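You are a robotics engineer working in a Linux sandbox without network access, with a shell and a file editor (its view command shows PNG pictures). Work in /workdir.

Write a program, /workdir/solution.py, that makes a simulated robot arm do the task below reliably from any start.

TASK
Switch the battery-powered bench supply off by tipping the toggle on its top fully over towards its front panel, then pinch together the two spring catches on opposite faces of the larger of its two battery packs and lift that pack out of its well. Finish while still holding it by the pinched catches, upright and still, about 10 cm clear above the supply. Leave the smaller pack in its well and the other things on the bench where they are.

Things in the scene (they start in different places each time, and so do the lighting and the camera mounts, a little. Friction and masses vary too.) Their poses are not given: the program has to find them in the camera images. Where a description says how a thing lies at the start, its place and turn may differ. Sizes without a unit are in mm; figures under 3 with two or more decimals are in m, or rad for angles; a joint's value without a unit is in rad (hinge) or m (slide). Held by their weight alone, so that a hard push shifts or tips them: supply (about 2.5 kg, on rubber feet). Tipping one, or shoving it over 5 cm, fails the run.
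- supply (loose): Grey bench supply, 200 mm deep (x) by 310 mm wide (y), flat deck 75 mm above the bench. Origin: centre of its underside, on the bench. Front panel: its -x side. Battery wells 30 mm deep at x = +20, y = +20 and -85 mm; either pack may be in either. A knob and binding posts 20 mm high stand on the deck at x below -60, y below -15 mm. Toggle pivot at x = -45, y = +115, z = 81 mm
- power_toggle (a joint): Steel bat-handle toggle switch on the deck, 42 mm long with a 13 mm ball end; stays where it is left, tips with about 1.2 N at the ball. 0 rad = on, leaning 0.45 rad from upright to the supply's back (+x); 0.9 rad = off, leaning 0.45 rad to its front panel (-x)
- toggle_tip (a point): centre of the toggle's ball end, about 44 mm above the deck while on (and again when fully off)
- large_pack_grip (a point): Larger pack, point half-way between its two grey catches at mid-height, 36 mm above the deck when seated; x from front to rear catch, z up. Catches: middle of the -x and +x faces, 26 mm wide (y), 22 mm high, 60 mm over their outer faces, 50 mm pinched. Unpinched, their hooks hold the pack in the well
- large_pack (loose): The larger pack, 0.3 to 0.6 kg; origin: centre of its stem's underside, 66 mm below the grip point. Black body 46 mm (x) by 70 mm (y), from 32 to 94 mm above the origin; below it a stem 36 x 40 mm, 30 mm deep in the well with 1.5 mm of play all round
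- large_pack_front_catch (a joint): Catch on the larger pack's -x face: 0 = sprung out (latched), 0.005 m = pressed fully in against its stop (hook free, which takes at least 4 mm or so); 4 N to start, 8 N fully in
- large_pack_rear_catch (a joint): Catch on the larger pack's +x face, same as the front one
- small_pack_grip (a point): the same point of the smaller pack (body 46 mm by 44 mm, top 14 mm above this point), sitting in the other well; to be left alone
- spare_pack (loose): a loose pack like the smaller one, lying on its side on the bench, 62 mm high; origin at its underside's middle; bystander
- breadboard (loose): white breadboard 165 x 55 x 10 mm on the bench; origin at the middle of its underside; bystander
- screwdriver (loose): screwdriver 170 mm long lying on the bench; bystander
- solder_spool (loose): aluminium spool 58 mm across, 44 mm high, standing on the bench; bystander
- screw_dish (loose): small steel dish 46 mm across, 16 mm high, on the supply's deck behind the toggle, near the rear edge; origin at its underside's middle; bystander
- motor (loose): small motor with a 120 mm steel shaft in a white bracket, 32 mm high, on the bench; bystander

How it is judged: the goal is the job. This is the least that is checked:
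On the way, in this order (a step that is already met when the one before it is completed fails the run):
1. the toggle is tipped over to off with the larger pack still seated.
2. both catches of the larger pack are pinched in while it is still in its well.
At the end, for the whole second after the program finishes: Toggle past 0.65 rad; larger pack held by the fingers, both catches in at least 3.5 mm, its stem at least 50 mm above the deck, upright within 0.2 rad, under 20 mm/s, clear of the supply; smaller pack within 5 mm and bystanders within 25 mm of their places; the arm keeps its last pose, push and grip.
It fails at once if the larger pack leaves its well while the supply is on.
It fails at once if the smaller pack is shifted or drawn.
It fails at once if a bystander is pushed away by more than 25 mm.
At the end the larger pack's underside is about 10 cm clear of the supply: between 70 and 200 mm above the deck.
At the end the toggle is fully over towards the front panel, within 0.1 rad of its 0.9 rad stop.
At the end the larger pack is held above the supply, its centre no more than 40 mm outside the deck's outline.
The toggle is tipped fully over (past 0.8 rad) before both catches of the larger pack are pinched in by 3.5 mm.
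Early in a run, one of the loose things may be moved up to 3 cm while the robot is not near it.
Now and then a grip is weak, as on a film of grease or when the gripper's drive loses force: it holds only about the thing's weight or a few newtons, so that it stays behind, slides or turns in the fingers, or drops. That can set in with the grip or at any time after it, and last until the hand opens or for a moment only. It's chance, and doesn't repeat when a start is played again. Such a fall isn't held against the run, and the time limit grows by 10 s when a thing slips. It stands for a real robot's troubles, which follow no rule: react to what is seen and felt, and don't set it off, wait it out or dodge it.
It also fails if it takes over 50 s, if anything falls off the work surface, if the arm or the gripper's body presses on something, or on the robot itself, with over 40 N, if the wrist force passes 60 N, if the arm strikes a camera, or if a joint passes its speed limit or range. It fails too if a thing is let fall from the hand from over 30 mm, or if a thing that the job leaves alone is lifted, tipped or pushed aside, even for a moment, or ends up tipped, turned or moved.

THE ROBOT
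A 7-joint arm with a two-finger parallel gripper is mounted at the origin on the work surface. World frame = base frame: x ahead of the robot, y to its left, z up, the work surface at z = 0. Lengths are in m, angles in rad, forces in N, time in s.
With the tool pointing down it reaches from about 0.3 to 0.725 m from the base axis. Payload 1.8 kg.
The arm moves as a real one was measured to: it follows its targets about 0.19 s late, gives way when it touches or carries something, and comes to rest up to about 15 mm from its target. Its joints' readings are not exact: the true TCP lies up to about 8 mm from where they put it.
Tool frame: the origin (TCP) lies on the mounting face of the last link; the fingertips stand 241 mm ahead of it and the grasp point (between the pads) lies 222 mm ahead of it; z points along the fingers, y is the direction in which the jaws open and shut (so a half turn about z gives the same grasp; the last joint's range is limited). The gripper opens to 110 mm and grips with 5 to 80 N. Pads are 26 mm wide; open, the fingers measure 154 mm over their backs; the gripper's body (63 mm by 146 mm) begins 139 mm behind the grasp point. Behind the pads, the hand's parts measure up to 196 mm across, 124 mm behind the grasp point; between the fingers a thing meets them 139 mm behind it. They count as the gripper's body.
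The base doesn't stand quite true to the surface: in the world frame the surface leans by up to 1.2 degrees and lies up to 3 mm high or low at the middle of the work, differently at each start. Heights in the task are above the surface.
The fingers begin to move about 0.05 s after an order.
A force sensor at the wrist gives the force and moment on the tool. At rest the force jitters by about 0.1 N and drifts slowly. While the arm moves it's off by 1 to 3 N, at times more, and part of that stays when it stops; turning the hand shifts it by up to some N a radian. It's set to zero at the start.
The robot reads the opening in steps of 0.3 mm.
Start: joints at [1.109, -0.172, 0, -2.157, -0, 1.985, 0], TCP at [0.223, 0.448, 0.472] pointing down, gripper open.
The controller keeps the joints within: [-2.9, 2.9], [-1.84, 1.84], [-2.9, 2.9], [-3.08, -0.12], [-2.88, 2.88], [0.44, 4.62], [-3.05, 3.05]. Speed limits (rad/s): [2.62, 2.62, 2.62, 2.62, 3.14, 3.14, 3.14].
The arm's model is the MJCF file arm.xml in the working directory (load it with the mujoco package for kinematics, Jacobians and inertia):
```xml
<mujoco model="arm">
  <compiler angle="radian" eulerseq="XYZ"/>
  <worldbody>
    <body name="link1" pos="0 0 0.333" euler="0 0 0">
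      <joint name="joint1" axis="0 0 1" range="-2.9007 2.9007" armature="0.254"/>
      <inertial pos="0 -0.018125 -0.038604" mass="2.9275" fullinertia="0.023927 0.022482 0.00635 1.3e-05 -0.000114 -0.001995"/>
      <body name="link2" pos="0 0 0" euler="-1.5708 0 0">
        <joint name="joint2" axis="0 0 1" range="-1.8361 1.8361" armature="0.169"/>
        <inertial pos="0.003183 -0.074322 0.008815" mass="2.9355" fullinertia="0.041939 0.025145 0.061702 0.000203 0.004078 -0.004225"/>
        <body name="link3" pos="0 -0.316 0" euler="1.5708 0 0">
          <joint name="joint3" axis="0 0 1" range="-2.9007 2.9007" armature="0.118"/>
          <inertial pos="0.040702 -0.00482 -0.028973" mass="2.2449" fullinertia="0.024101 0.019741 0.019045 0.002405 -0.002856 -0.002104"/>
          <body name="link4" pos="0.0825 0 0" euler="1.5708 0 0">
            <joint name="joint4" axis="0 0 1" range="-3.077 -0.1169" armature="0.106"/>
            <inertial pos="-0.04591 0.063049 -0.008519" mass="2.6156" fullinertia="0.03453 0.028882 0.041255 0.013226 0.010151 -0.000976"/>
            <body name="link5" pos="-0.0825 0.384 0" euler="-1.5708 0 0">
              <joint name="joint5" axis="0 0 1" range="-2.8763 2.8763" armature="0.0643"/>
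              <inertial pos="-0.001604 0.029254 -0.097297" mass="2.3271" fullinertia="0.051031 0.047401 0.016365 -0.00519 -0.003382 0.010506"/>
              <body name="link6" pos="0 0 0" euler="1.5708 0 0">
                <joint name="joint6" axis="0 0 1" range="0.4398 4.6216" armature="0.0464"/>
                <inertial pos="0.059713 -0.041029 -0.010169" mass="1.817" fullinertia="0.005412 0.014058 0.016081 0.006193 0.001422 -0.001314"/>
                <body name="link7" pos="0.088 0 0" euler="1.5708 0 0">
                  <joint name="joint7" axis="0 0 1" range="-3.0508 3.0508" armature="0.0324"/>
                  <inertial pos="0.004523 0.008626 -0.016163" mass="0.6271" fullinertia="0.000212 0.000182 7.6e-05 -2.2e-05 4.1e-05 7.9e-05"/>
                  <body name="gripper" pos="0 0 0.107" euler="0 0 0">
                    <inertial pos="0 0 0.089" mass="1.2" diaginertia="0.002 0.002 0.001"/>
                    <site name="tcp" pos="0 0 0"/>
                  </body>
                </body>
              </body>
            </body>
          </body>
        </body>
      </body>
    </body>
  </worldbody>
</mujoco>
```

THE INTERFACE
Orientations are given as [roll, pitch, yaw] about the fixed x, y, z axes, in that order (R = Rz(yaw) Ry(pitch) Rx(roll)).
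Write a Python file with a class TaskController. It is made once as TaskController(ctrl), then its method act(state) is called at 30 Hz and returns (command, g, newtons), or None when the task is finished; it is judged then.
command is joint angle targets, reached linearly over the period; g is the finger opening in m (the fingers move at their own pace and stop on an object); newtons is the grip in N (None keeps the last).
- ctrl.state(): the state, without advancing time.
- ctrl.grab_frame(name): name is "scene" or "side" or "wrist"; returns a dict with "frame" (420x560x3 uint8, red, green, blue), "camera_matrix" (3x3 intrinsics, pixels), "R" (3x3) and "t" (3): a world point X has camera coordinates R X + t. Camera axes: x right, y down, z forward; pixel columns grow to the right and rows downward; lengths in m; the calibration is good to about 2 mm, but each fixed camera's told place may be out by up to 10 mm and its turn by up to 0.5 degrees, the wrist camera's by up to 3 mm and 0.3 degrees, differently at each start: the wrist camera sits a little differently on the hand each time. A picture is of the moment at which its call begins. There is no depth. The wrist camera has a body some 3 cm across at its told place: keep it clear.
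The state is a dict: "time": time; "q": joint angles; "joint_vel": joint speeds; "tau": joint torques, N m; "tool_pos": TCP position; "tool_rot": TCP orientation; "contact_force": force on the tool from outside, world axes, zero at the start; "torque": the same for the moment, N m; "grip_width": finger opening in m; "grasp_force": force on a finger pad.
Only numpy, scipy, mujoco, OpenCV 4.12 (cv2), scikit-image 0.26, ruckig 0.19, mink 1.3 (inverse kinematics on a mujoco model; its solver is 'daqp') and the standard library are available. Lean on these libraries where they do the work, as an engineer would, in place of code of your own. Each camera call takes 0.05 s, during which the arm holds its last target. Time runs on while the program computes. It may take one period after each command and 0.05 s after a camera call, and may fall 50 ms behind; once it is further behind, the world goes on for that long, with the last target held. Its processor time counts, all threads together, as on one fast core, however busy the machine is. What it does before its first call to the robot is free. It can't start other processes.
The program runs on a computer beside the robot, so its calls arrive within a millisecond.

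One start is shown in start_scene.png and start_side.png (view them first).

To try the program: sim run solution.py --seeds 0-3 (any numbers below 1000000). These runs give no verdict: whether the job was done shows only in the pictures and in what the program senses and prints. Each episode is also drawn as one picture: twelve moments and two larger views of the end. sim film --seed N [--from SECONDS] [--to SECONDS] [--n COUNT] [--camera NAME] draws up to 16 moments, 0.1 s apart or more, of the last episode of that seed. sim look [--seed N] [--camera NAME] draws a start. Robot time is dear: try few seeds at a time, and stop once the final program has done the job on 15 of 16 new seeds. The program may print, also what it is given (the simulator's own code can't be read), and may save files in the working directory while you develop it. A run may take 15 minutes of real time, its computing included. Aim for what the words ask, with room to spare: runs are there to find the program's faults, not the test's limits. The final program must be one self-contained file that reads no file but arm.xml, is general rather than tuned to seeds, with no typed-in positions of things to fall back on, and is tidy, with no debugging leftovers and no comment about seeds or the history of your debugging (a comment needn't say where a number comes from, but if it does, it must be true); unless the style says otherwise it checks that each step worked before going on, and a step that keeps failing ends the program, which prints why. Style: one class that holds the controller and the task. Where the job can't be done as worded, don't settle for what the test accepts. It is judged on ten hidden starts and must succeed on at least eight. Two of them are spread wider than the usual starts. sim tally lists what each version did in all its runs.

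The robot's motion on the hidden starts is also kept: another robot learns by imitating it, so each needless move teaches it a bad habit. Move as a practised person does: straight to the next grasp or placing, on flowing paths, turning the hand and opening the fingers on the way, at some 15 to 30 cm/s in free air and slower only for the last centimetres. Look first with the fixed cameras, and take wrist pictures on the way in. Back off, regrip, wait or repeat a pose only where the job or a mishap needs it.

View /workdir/start_scene.png

View /workdir/start_side.png

```bash
cd /workdir; ls -la; sim --help; nproc; python -V
```

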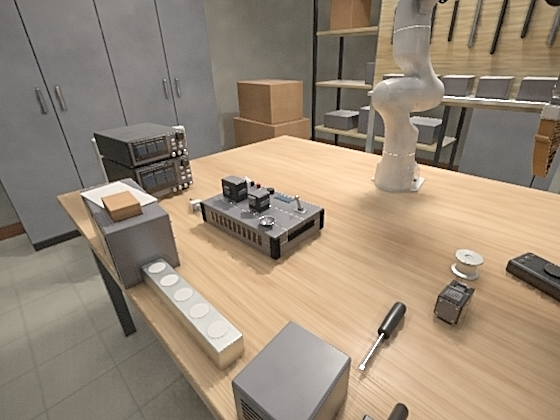

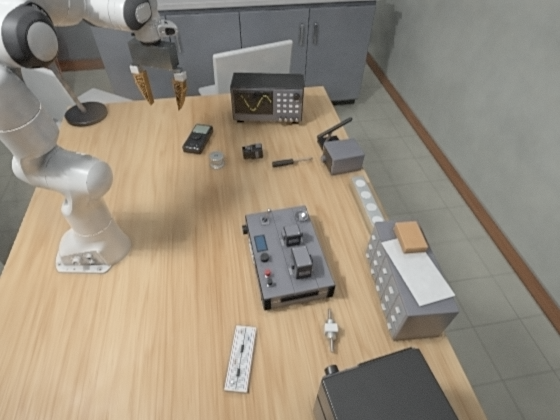

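```text
total 656
drwxr-xr-x  3 agent agent   4096 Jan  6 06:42 .
drwxr-xr-x 23 root  root    4096 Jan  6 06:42 ..
-rw-r--r--  1 agent agent   2514 Jan  1  1970 arm.xml
drwxr-xr-x  2 agent agent   4096 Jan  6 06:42 pics
-rw-r--r--  1 agent agent 355544 Jan  1  1970 start_scene.png
-rw-r--r--  1 agent agent 295803 Jan  1  1970 start_side.png
usage: sim [-h] {run,look,film,tally} ...

positional arguments:
  {run,look,film,tally}

options:
  -h, --help            show this help message and exit
4
Python 3.13.15
```

```bash
cd /workdir; for c in run look film tally; do sim $c --help; done; ls pics; sim look --seed 1; sim look --seed 1 --camera wrist; pip list 2>/dev/null
```

```text
usage: sim run [-h] [--seeds SEEDS] [--film] program

positional arguments:
  program

options:
  -h, --help     show this help message and exit
  --seeds SEEDS
  --film
usage: sim look [-h] [--seed SEED] [--camera CAMERA]

options:
  -h, --help       show this help message and exit
  --seed SEED
  --camera CAMERA
usage: sim film [-h] [--seed SEED] [--from START] [--to STOP] [--n N]
                [--camera CAMERA]

options:
  -h, --help       show this help message and exit
  --seed SEED
  --from START
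  --to STOP
  --n N
  --camera CAMERA
usage: sim tally [-h] [program]

positional arguments:
  program

options:
  -h, --help  show this help message and exit
picture: /workdir/pics/look_1.png
picture: /workdir/pics/look_2.png
```

View /workdir/pics/look_1.png

View /workdir/pics/look_2.png

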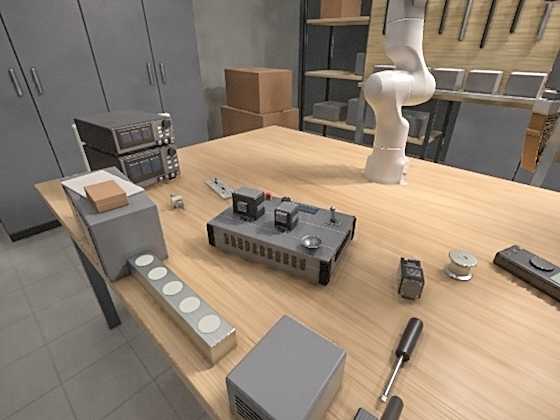

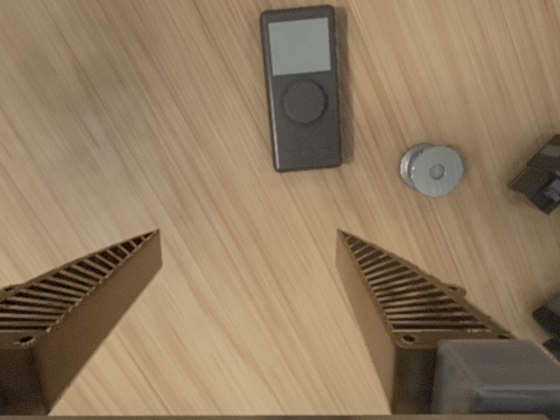

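```bash
cd /workdir; mkdir -p dev data; cat > dev/grab.py <<'E'
import pickle, time, numpy as np
class TaskController:
    def __init__(s, ctrl):
        s.c=ctrl
    def act(s, st):
        d={n:s.c.grab_frame(n) for n in ('scene','side','wrist')}
        d['st']=st
        tag=str(time.time_ns())
        pickle.dump(d,open(f'/workdir/data/start_{tag}.pkl','wb'))
        print(tag)
        np.set_printoptions(precision=4,suppress=True)
        for n in ('scene','side','wrist'):
            f=d[n]; print(n,np.array(f['camera_matrix']).ravel(), -np.array(f['R']).T@f['t'], np.array(f['R'])[2])
        print(st)
        return None
E
time sim run dev/grab.py --seeds 0-11 | cut -c1-900| head -70; ls data
```

```text
seed 0: ran (1.45 s)
  peaks (forces smoothed over 0.04 s; joint_speed as a share of its limit): {'wrist_N': 0.04, 'joint_speed': 0.0}
  printed:
    1799217773810038733
    scene [293.7758   0.     285.1216   0.     293.7758 206.0587   0.       0.
       1.    ] [1.0377 0.4507 0.4984] [-0.6161 -0.5973 -0.5135]
    side [363.4767   0.     281.6351   0.     363.4767 211.0138   0.       0.
       1.    ] [ 0.4071 -0.7955  0.9257] [ 0.1381  0.67   -0.7294]
    wrist [368.5566   0.     279.2201   0.     368.5566 207.1903   0.       0.
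       1.    ] [0.2735 0.5113 0.4515] [-0.1081 -0.2138 -0.9709]
    {'time': 0.0, 'q': array([ 1.109 , -0.1721,  0.    , -2.1588, -0.    ,  1.9853,  0.    ]), 'joint_vel': array([-0.0012, -0.0006, -0.001 ,  0.0001,  0.0007,  0.0017,  0.0003]), 'tau': array([ -0.1636, -27.3602,  -0.3301,  25.294 ,   0.7343,   2.6707,
             0.0451]), 'tool_pos': array([0.2226, 0.4473, 0.4717]), 'tool_rot': array([3.1416, 0.0014, 1.109 ]), 'contact_force': array([0., 0., 0.]), 'torque': array([-0.0016, -0.0011, -0.0024]), 'grasp_force': 0.0, 'grip_width': 0.110544}
seed 1: ran (1.45 s)
  peaks (forces smoothed over 0.04 s; joint_speed as a share of its limit): {'wrist_N': 0.03, 'joint_speed': 0.0}
  printed:
    1799217772790015923
    scene [293.7758   0.     285.1216   0.     293.7758 206.0587   0.       0.
       1.    ] [1.0494 0.4365 0.4396] [-0.6512 -0.5912 -0.4759]
    side [363.4767   0.     281.6351   0.     363.4767 211.0138   0.       0.
       1.    ] [ 0.4222 -0.7702  0.9494] [ 0.1255  0.6512 -0.7484]
    wrist [368.5566   0.     279.2201   0.     368.5566 207.1903   0.       0.
       1.    ] [0.2735 0.5113 0.4515] [-0.1082 -0.2138 -0.9709]
    {'time': 0.0, 'q': array([ 1.109 , -0.1721,  0.    , -2.1588,  0.    ,  1.9853, -0.    ]), 'joint_vel': array([-0.0008, -0.0003,  0.0009,  0.0009,  0.0006,  0.0009,  0.0005]), 'tau': array([ -0.4186, -26.8073,  -0.6242,  25.4325,   0.742 ,   2.7342,
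             0.0441]), 'tool_pos': array([0.2226, 0.4473, 0.4717]), 'tool_rot': array([-3.1416,  0.0014,  1.109 ]), 'contact_force': array([0., 0., 0.]), 'torque': array([ 0.0024, -0.0055,  0.0016]), 'grasp_force': 0.0, 'grip_width': 0.110544}
seed 2: ran (1.45 s)
  peaks (forces smoothed over 0.04 s; joint_speed as a share of its limit): {'wrist_N': 0.05, 'joint_speed': 0.0}
  printed:
    1799217773678456846
    scene [293.7758   0.     285.1216   0.     293.7758 206.0587   0.       0.
       1.    ] [1.0539 0.459  0.4802] [-0.6096 -0.6135 -0.502 ]
    side [363.4767   0.     281.6351   0.     363.4767 211.0138   0.       0.
       1.    ] [ 0.4005 -0.7782  0.9573] [ 0.1572  0.6441 -0.7486]
    wrist [368.5566   0.     279.2201   0.     368.5566 207.1903   0.       0.
       1.    ] [0.2735 0.5113 0.4516] [-0.1081 -0.2138 -0.9709]
    {'time': 0.0, 'q': array([ 1.109 , -0.1721,  0.    , -2.1588, -0.    ,  1.9853,  0.    ]), 'joint_vel': array([ 0.0007,  0.0006,  0.0009, -0.0011,  0.0005,  0.0006,  0.0005]), 'tau': array([ -0.1004, -27.4801,  -0.2747,  25.2657,   0.742 ,   2.659 ,
             0.0245]), 'tool_pos': array([0.2226, 0.4473, 0.4717]), 'tool_rot': array([3.1416, 0.0014, 1.109 ]), 'contact_force': array([0., 0., 0.]), 'torque': array([ 0.0006,  0.0032, -0.0017]), 'grasp_force': 0.0, 'grip_width': 0.110544}
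seed 3: ran (1.45 s)
  peaks (forces smoothed over 0.04 s; joint_speed as a share of its limit): {'wrist_N': 0.03, 'joint_speed': 0.0}
  printed:
    1799217773675140582
    scene [293.7758   0.     285.1216   0.     293.7758 206.0587   0.       0.
       1.    ] [1.0466 0.4483 0.4841] [-0.6088 -0.6057 -0.5123]
    side [363.4767   0.     281.6351   0.     363.4767 211.0138   0.       0.
       1.    ] [ 0.3678 -0.7628  0.9239] [ 0.1674  0.6515 -0.7399]
    wrist [368.5566   0.     279.2201   0.     368.5566 207.1903   0.       0.
       1.    ] [0.2735 0.5113 0.4515] [-0.1082 -0.2138 -0.9709]
    {'time': 0.0, 'q': array([ 1.109 , -0.1721, -0.0001, -2.1588,  0.    ,  1.9853,  0.    ]), 'joint_vel': array([-0.0001,  0.001 , -0.0005, -0.0008, -0.0003, -0.0007,  0.0002]), 'tau': array([  0.4189, -27.4697,   0.3223,  25.2457,   0.7727,   2.6689,
             0.0474]), 'tool_pos': array([0.2226, 0.4473, 0.4717]), 'tool_rot': array([-3.1416,  0.0014,  1.1089]), 'contact_force': array([0., 0., 0.]), 'torque': array([-0.0016, -0.0022, -0.0034]), 'grasp_force': 0.0, 'grip_width': 0.110544}
seed 4: ran (1.45 s)
  peaks (forces smoothed over 0.04 s; joint_speed as a share of its limit): {'wrist_N': 0.03, 'joint_speed': 0.0}
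  printed:
    1799217776143074039
    scene [293.7758   0.     285.1216   0.     293.7758 206.0587   0.       0.
       1.    ] [1.0588 0.4766 0.4723] [-0.6479 -0.6038 -0.4644]
    side [363.4767   0.     281.6351   0.     363.4767 211.0138   0.       0.
       1.    ] [ 0.4333 -0.7964  0.9683] [ 0.0912  0.6573 -0.7481]
    wrist [368.5566   0.     279.2201   0.     368.5566 207.1903   0.       0.
       1.    ] [0.2735 0.5113 0.4515] [-0.1082 -0.2138 -0.9709]
    {'time': 0.0, 'q': array([ 1.109 , -0.1721,  0.    , -2.1588,  0.    ,  1.9853, -0.    ]), 'joint_vel': array([-0.0002, -0.0005, -0.0013, -0.0001,  0.0001, -0.0001, -0.    ]), 'tau': array([ -0.269 , -26.8415,  -0.4797,  25.4149,   0.7302,   2.7534,
             0.0188]), 'tool_pos': array([0.2226, 0.4473, 0.4717]), 'tool_rot': array([-3.1416,  0.0014,  1.109 ]), 'contact_force': array([0., 0., 0.]), 'torque': array([ 0.0063, -0.0046,  0.0068]), 'grasp_force': 0.0, 'grip_width': 0.110544}
seed 5: ran (1.45 s)
  peaks (forces smoothed over 0.04 s; joint_speed as a share of its limit): {'wrist_N': 0.05, 'joint_speed': 0.0}
  printed:
    1799217777160405335
    scene [293.7758   0.     285.1216   0.     293.7758 206.0587   0.       0.
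       1.    ] [1.0459 0.4383 0.4817] [-0.6141 -0.6147 -0.4951]
    side [363.4767   0.     281.6351   0.     363.4767 211.0138   0.       0.
       1.    ] [ 0.3877 -0.7912  0.9402] [ 0.1472  0.6735 -0.7243]
    wrist [368.5566   0.     279.2201   0.     368.5566 207.1903   0.       0.
       1.    ] [0.2735 0.5113 0.4515] [-0.1081 -0.2138 -0.9709]
start_1799217772790015923.pkl
start_1799217773675140582.pkl
start_1799217773678456846.pkl
start_1799217773810038733.pkl
start_1799217776143074039.pkl
start_1799217777160405335.pkl
start_1799217777261722366.pkl
start_1799217777362242906.pkl
start_1799217779548284523.pkl
start_1799217780377069878.pkl
start_1799217780771558376.pkl
start_1799217780954405248.pkl

real	0m10.882s
user	0m0.026s
sys	0m0.009s
```

```bash
cd /workdir; cat > dev/mont.py <<'E'
import pickle,glob,cv2,numpy as np
fs=sorted(glob.glob('data/start_*.pkl'))
def rect(f,z,res=0.0015):
    xs=np.arange(0.25,0.9,res); ys=np.arange(0.4,-0.4,-res)
    X,Y=np.meshgrid(xs,ys); P=np.stack([X,Y,X*0+z],-1)@np.array(f['R']).T+f['t']; p=P@np.array(f['camera_matrix']).T
    return cv2.remap(f['frame'],(p[...,0]/p[...,2]).astype('f4'),(p[...,1]/p[...,2]).astype('f4'),cv2.INTER_CUBIC)
for n in ('scene','side'):
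    im=[pickle.load(open(f,'rb'))[n]['frame'] for f in fs]
    cv2.imwrite(f'pics/m_{n}.png',np.vstack([np.hstack(im[i:i+3]) for i in range(0,12,3)])[...,::-1])
    im=[rect(pickle.load(open(f,'rb'))[n],.075) for f in fs]
    cv2.imwrite(f'pics/r_{n}.png',np.vstack([np.hstack(im[i:i+4]) for i in range(0,12,4)])[...,::-1])
from scipy.spatial.transform import Rotation as Ro
d=pickle.load(open(fs[0],'rb')); Rt=Ro.from_euler('xyz',d['st']['tool_rot']).as_matrix(); f=d['wrist']
print(Rt.T@(-np.array(f['R']).T@f['t']-d['st']['tool_pos']), Rt.T@np.array(f['R']).T, type(f['R']))
E
python dev/mont.py
```

View /workdir/pics/m_side.png

View /workdir/pics/r_side.png

View /workdir/pics/m_scene.png

```text
[0.07999444 0.01701951 0.02000732] [[-0.00149025 -0.97120635 -0.23823518]
 [ 0.99999811 -0.00115076 -0.00156412]
 [ 0.00124493 -0.23823707  0.97120623]] <class 'numpy.ndarray'>
```

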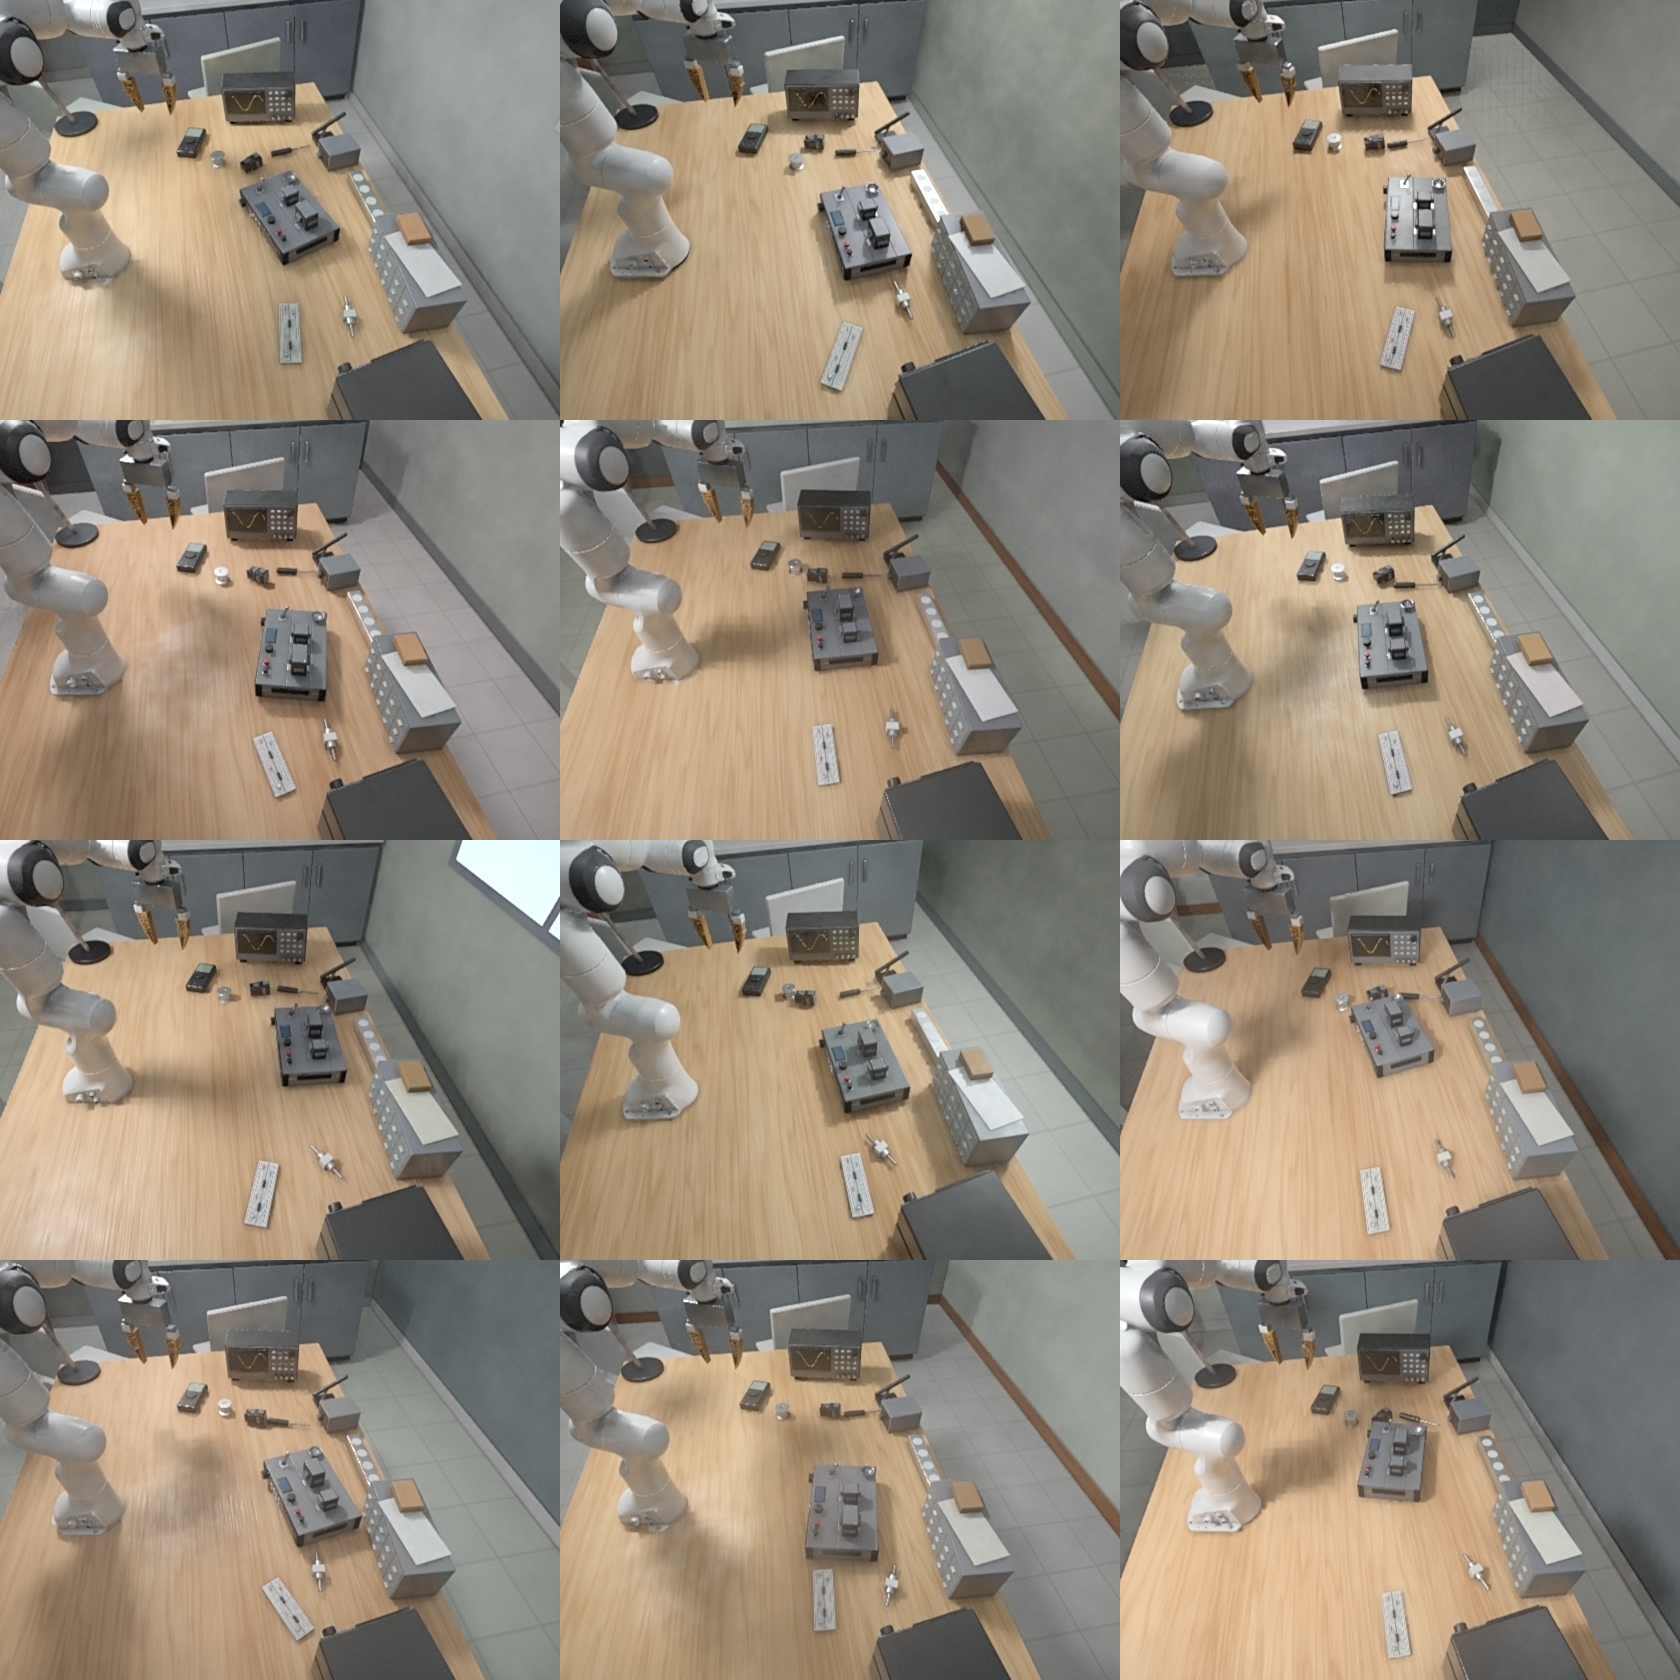

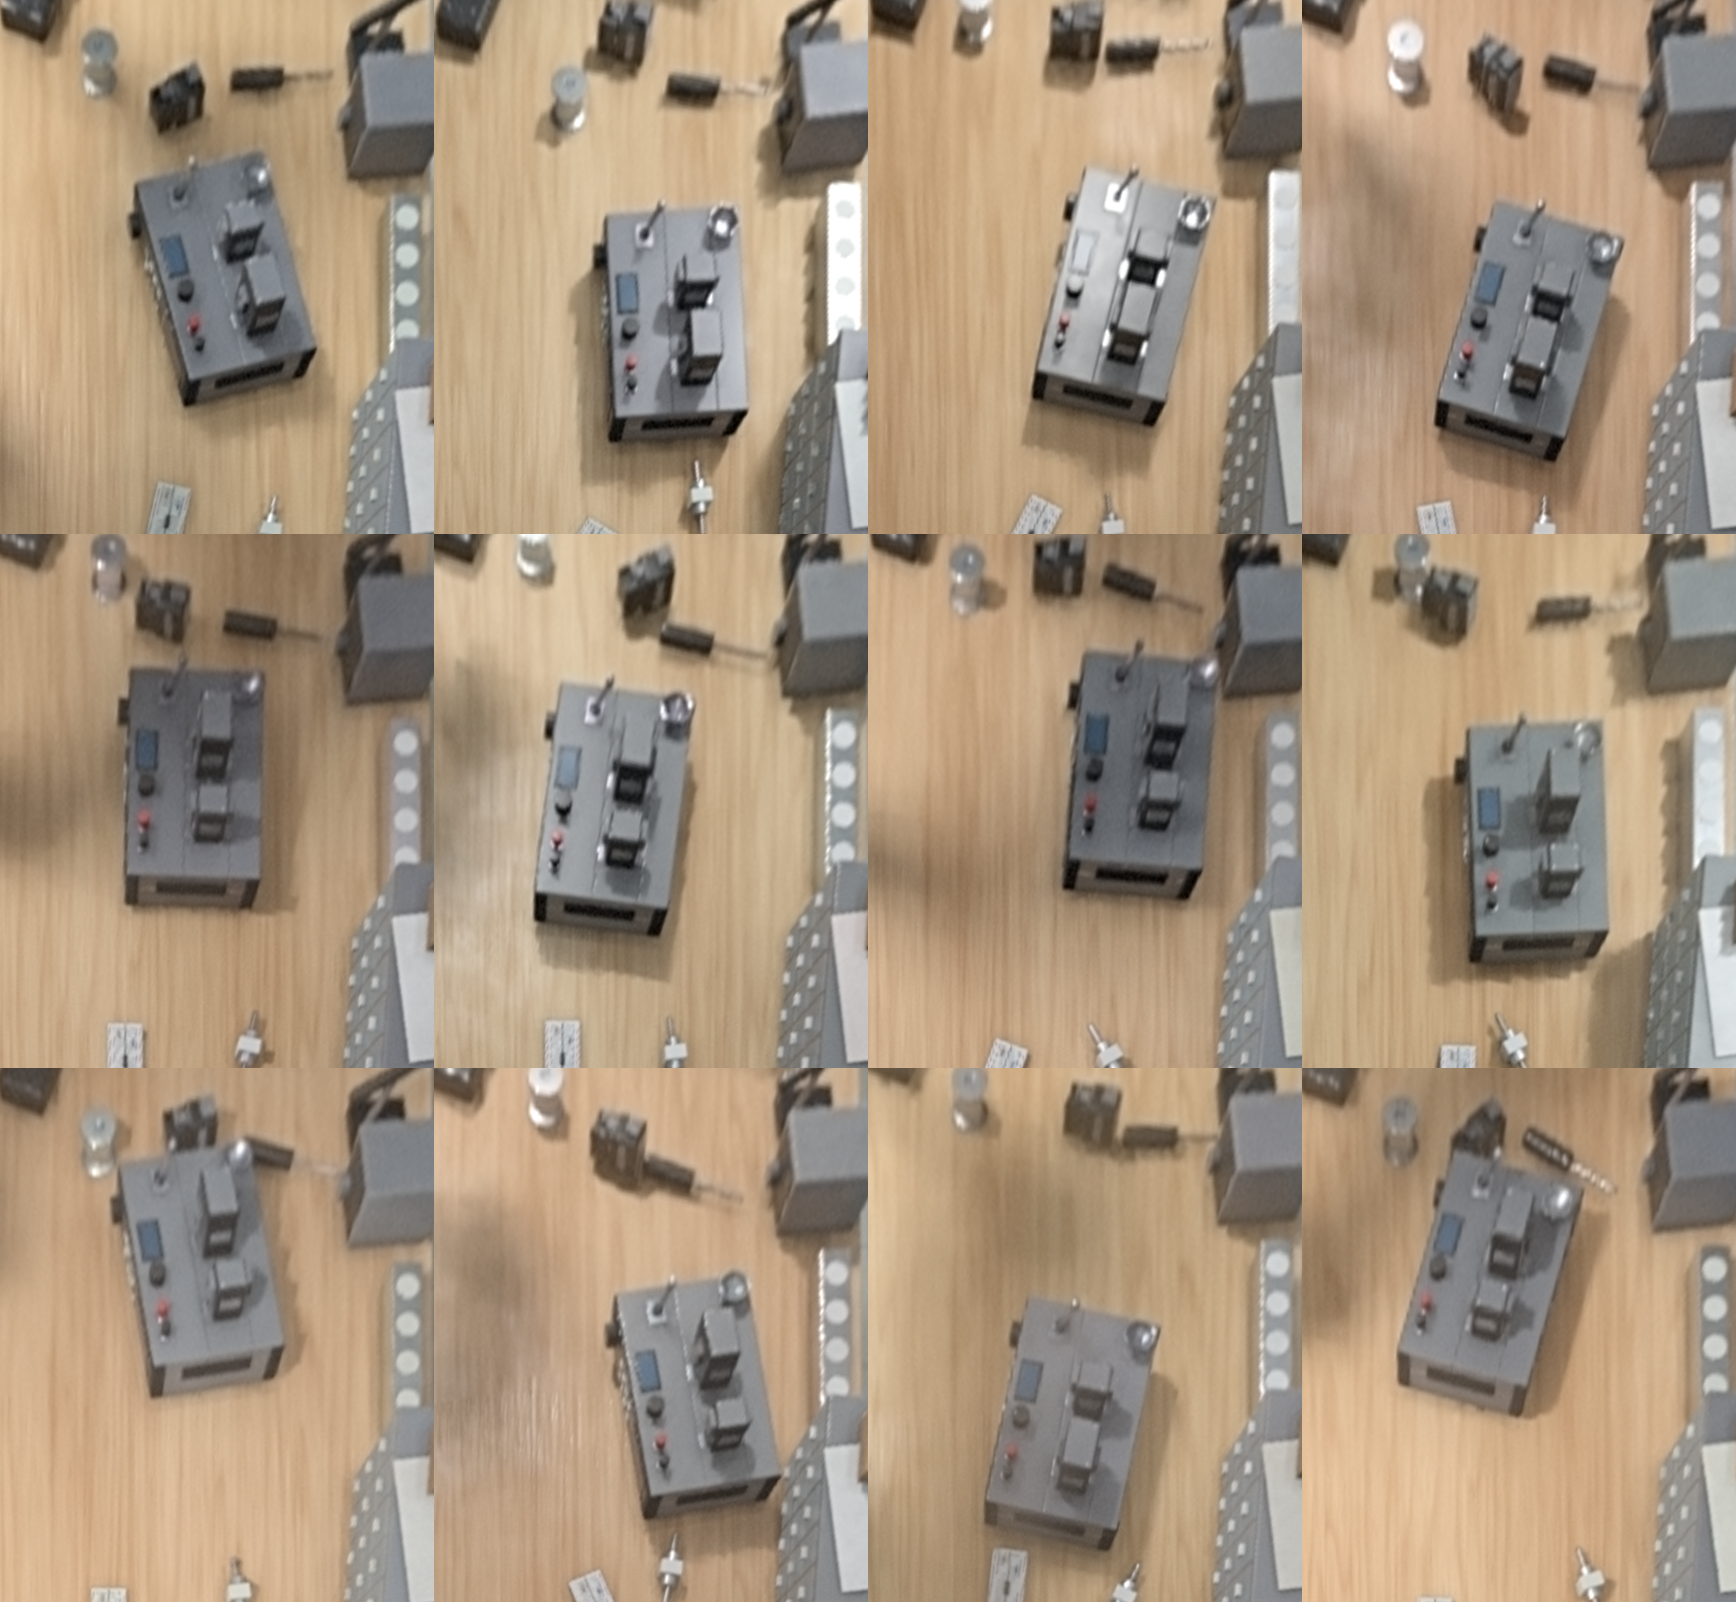

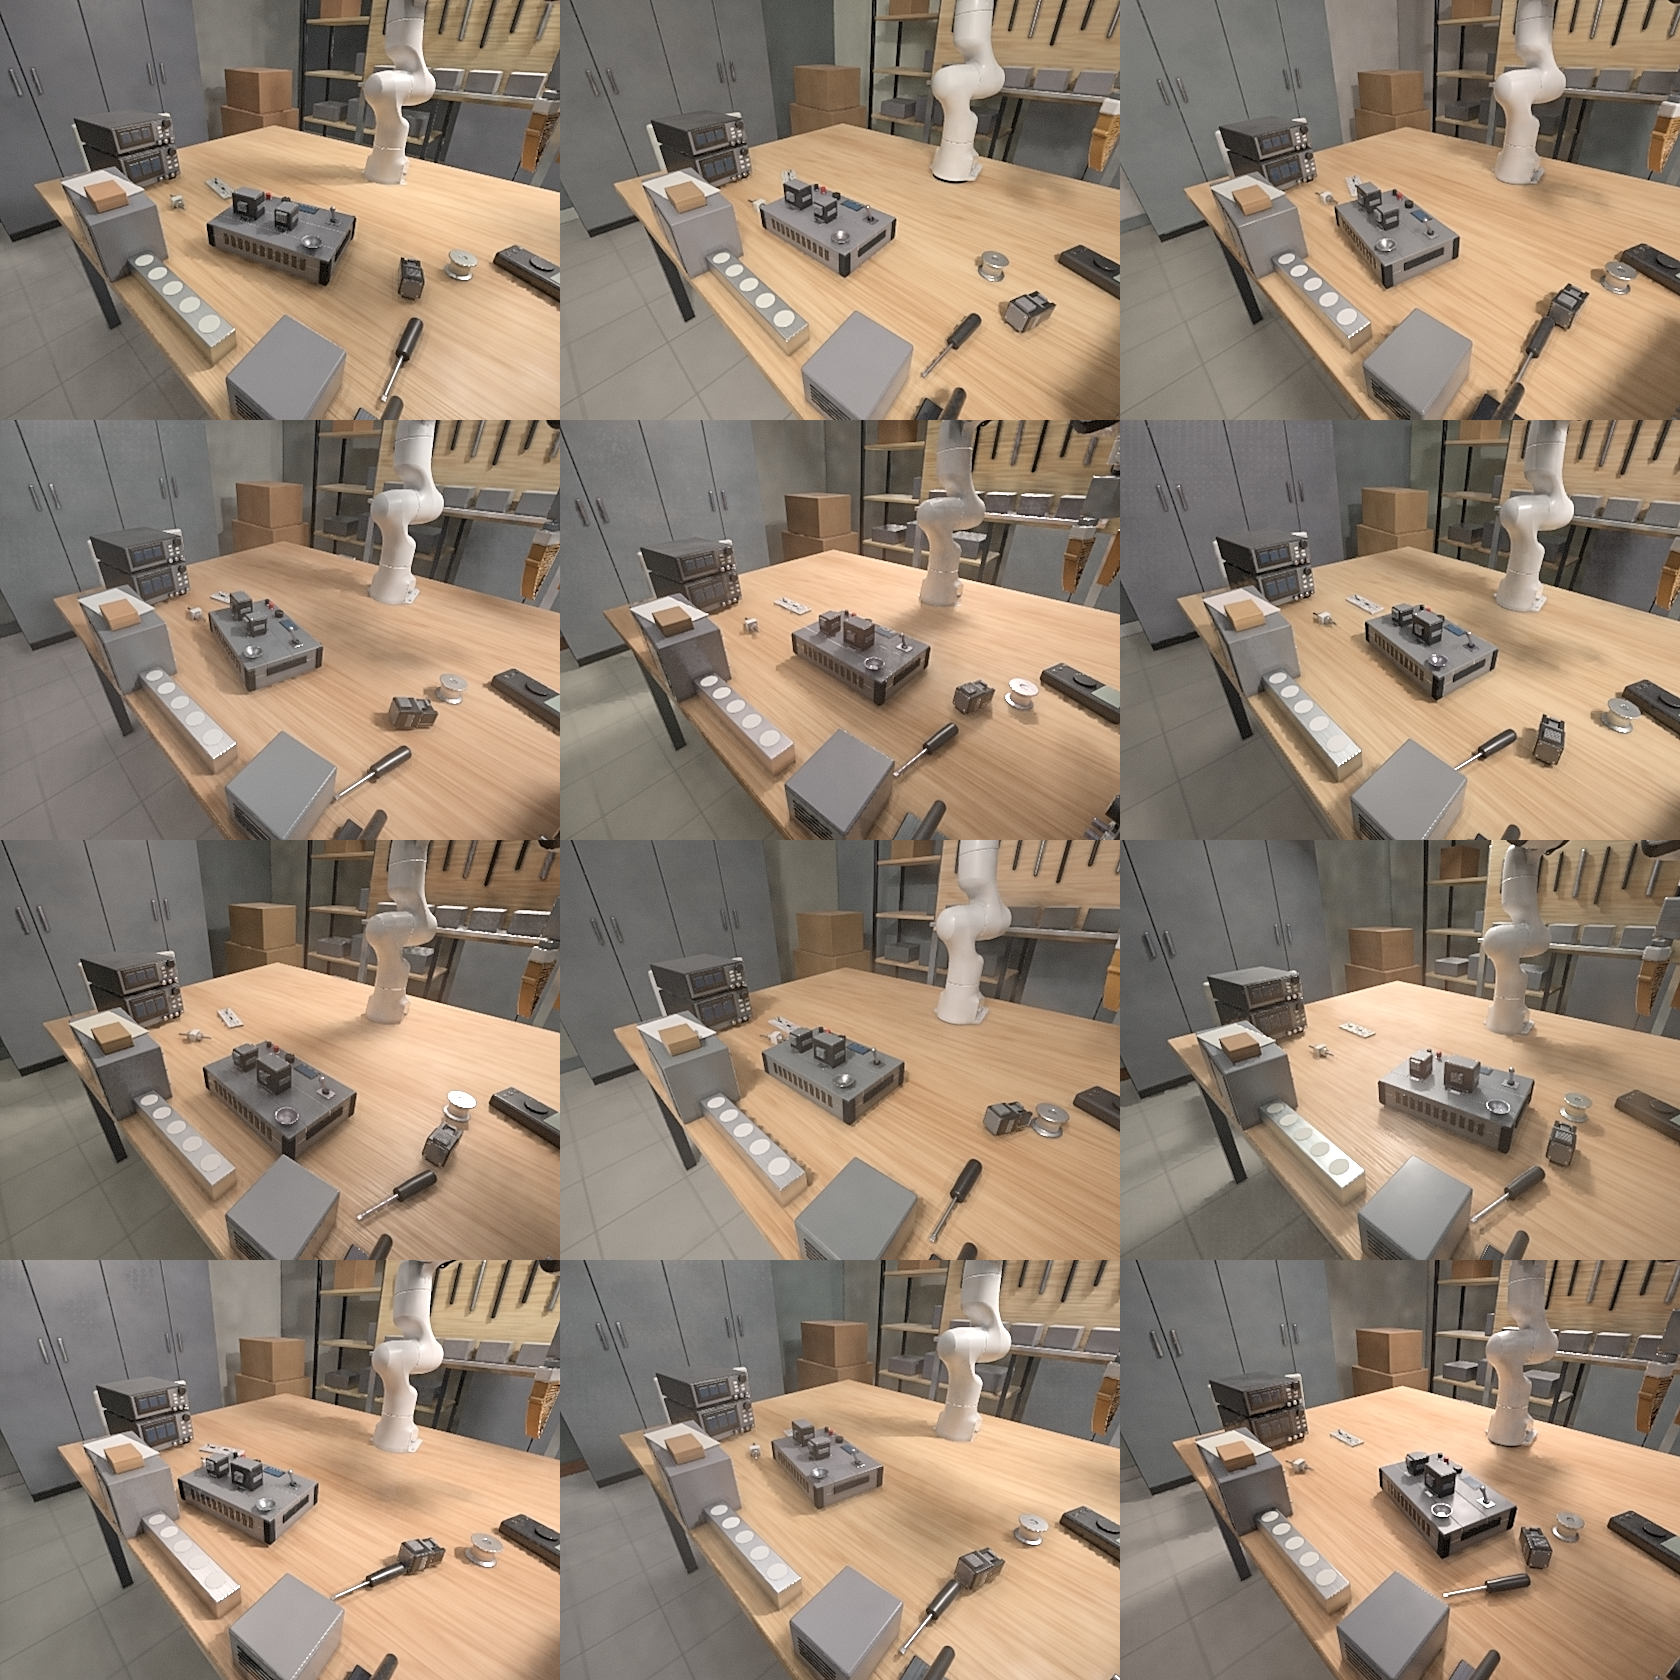

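```bash
cd /workdir; cat > dev/coarse.py <<'E'
import numpy as np, cv2
def project(f,P):
    p=(P@f['R'].T+f['t'])@f['camera_matrix'].T
    return p[...,:2]/p[...,2:]
def grey(img):
    im=cv2.GaussianBlur(img,(0,0),1).astype('f4')
    w=(im[...,0]-im[...,2])/(im[...,0]+im[...,2]+30)
    return np.clip((0.17-w)/0.08,0,1)
def coarse(frames):
    res=.005
    xs=np.arange(0.05,1.0,res); ys=np.arange(-.6,.6,res)
    X,Y=np.meshgrid(xs,ys); P=np.stack([X,Y,X*0+.075],-1)
    G=np.min([cv2.remap(grey(f['frame']),project(f,P).astype('f4'),None,cv2.INTER_LINEAR) for f in frames],0)
    u,v=np.meshgrid(*[np.arange(-44,45)*res]*2)
    best=(-9,)
    for a in np.arange(-1.5,1.51,.06):
        d=np.maximum(abs(u*np.cos(a)+v*np.sin(a))-.1,abs(-u*np.sin(a)+v*np.cos(a))-.155)
        i=d<0; o=(d>0)&(d<.03); e=i&(d>-.03)
        T=(.5*i/i.sum()+.5*e/e.sum()-o/o.sum()).astype('f4')
        S=cv2.matchTemplate(G,T,cv2.TM_CCORR)
        _,m,_,l=cv2.minMaxLoc(S)
        if m>best[0]: best=(m,xs[l[0]+44],ys[l[1]+44],a)
    return best,G
if __name__=='__main__':
    import pickle,glob,time
    o=[]
    for f in sorted(glob.glob('data/start_*.pkl')):
        d=pickle.load(open(f,'rb')); t=time.time(); b,G=coarse([d['scene'],d['side']]); print(np.round(b,3),time.time()-t); o.append(G[::-1]*255)
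    cv2.imwrite('pics/g.png',np.vstack([np.hstack(o[:6]),np.hstack(o[6:])]))
E
python dev/coarse.py
cat > dev/fly.py <<'E'
import pickle, time, numpy as np, mujoco, mink, sys
from ruckig import Ruckig, InputParameter, OutputParameter, Result
from scipy.spatial.transform import Rotation as Ro
E
sed -n '1,/return best,G/p' dev/coarse.py >> dev/fly.py
cat >> dev/fly.py <<'E'
class TaskController:
    def __init__(s, ctrl):
        s.c=ctrl; s.m=mujoco.MjModel.from_xml_path('arm.xml'); s.cfg=mink.Configuration(s.m)
        s.task=mink.FrameTask('tcp','site',1,.5); s.post=mink.PostureTask(s.m,1e-3)
        s.gen=s.run(); s.log=[]; s.fr=[]; s.g=.11
    def act(s, st):
        s.st=st
        r=next(s.gen,None)
        if r is not None: s.log.append((st,r[0].copy(),np.array(s.i.current_position)))
        return r
    def ik(s,p):
        R=Ro.from_euler('xyz',[np.pi,0,p[3]]).as_matrix()
        s.task.set_target(mink.SE3.from_rotation_and_translation(mink.SO3.from_matrix(R),np.array(p[:3])-R[:,2]*.222))
        for _ in range(2):
            s.cfg.integrate_inplace(mink.solve_ik(s.cfg,[s.task,s.post],1,'daqp',1e-6),1)
        return s.cfg.q
    def go(s,p,hold=15,snap=()):
        s.i.target_position=list(p); k=0
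        while True:
            r=s.otg.update(s.i,s.o); s.o.pass_to_input(s.i); k+=1
            if k in snap: s.snap()
            yield s.ik(s.i.current_position),s.g,20
            if r==Result.Finished: break
        for _ in range(hold): yield s.cfg.q,s.g,20
    def snap(s):
        st=s.c.state(); s.fr.append((st,s.c.grab_frame('wrist')))
    def run(s):
        fx=[s.c.grab_frame(n) for n in ('scene','side')]
        (m,x,y,a),_=coarse(fx); print(m,x,y,a)
        s.cfg.update(s.st['q']); s.post.set_target(s.st['q'])
        s.otg=Ruckig(4,1/30); s.i=InputParameter(4); s.o=OutputParameter(4)
        s.i.current_position=list(s.st['tool_pos']-[0,0,.222])+[s.st['tool_rot'][2]]
        s.i.max_velocity=[.22,.22,.2,1]; s.i.max_acceleration=[.6,.6,.6,3]; s.i.max_jerk=[3,3,3,15]
        W=lambda u,v,z:[x+u*np.cos(a)-v*np.sin(a),y+u*np.sin(a)+v*np.cos(a),z,a+np.pi/2]
        s.g=.09
        yield from s.go(W(-.05,.115,.24),snap=(35,45,55)); s.snap()
        yield from s.go(W(-.05,.115,.17)); s.snap()
        yield from s.go(W(.02,.02,.21)); s.snap()
        yield from s.go(W(.02,-.085,.19)); s.snap()
        pickle.dump(dict(fx=fx,fr=s.fr,log=s.log,c=(x,y,a)),open(f'data/fly_{time.time_ns()}.pkl','wb'))
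E
sim run dev/fly.py --seeds 1-4
```

View /workdir/pics/g.png

```text
[0.76  0.595 0.02  0.24 ] 0.028775930404663086
[ 0.682  0.62  -0.055  0.06 ] 0.02468562126159668
[ 0.771  0.635 -0.015 -0.24 ] 0.02527022361755371
[ 0.697  0.595 -0.07  -0.3  ] 0.024515390396118164
[0.638 0.54  0.035 0.   ] 0.023995161056518555
[ 0.667  0.525  0.02  -0.12 ] 0.02448868751525879
[ 0.704  0.665  0.055 -0.06 ] 0.023942947387695312
[ 0.702  0.61  -0.04   0.06 ] 0.023988962173461914
[0.676 0.555 0.135 0.18 ] 0.024233341217041016
[ 0.74   0.65  -0.065  0.18 ] 0.024164915084838867
[ 0.744  0.565 -0.11  -0.18 ] 0.0240175724029541
[ 0.705  0.535  0.1   -0.3  ] 0.023827314376831055
seed 1: ran (8.85 s)
  peaks (forces smoothed over 0.04 s; joint_speed as a share of its limit): {'wrist_N': 1.76, 'joint_speed': 0.31}
  printed:
    0.7603535652160645 0.5949999999999998 0.020000000000000573 0.24000000000000155
seed 2: ran (9.22 s)
  peaks (forces smoothed over 0.04 s; joint_speed as a share of its limit): {'wrist_N': 1.78, 'joint_speed': 0.21}
  printed:
    0.77113938331604 0.6349999999999998 -0.014999999999999458 -0.23999999999999888
seed 3: ran (9.15 s)
  peaks (forces smoothed over 0.04 s; joint_speed as a share of its limit): {'wrist_N': 1.75, 'joint_speed': 0.27}
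  printed:
    0.6821214556694031 0.6199999999999998 -0.054999999999999494 0.060000000000001386
seed 4: ran (8.72 s)
  peaks (forces smoothed over 0.04 s; joint_speed as a share of its limit): {'wrist_N': 1.77, 'joint_speed': 0.27}
  printed:
    0.6375710964202881 0.5399999999999998 0.035000000000000586 1.3322676295501878e-15
seed 1 drawn, picture: /workdir/pics/film_16_1.png
seed 2 drawn, picture: /workdir/pics/film_16_2.png
seed 3 drawn, picture: /workdir/pics/film_16_3.png
seed 4 drawn, picture: /workdir/pics/film_16_4.png
4 run
[ WARN:0@0.315] global loadsave.cpp:1063 imwrite_ Unsupported depth image for selected encoder is fallbacked to CV_8U.
```

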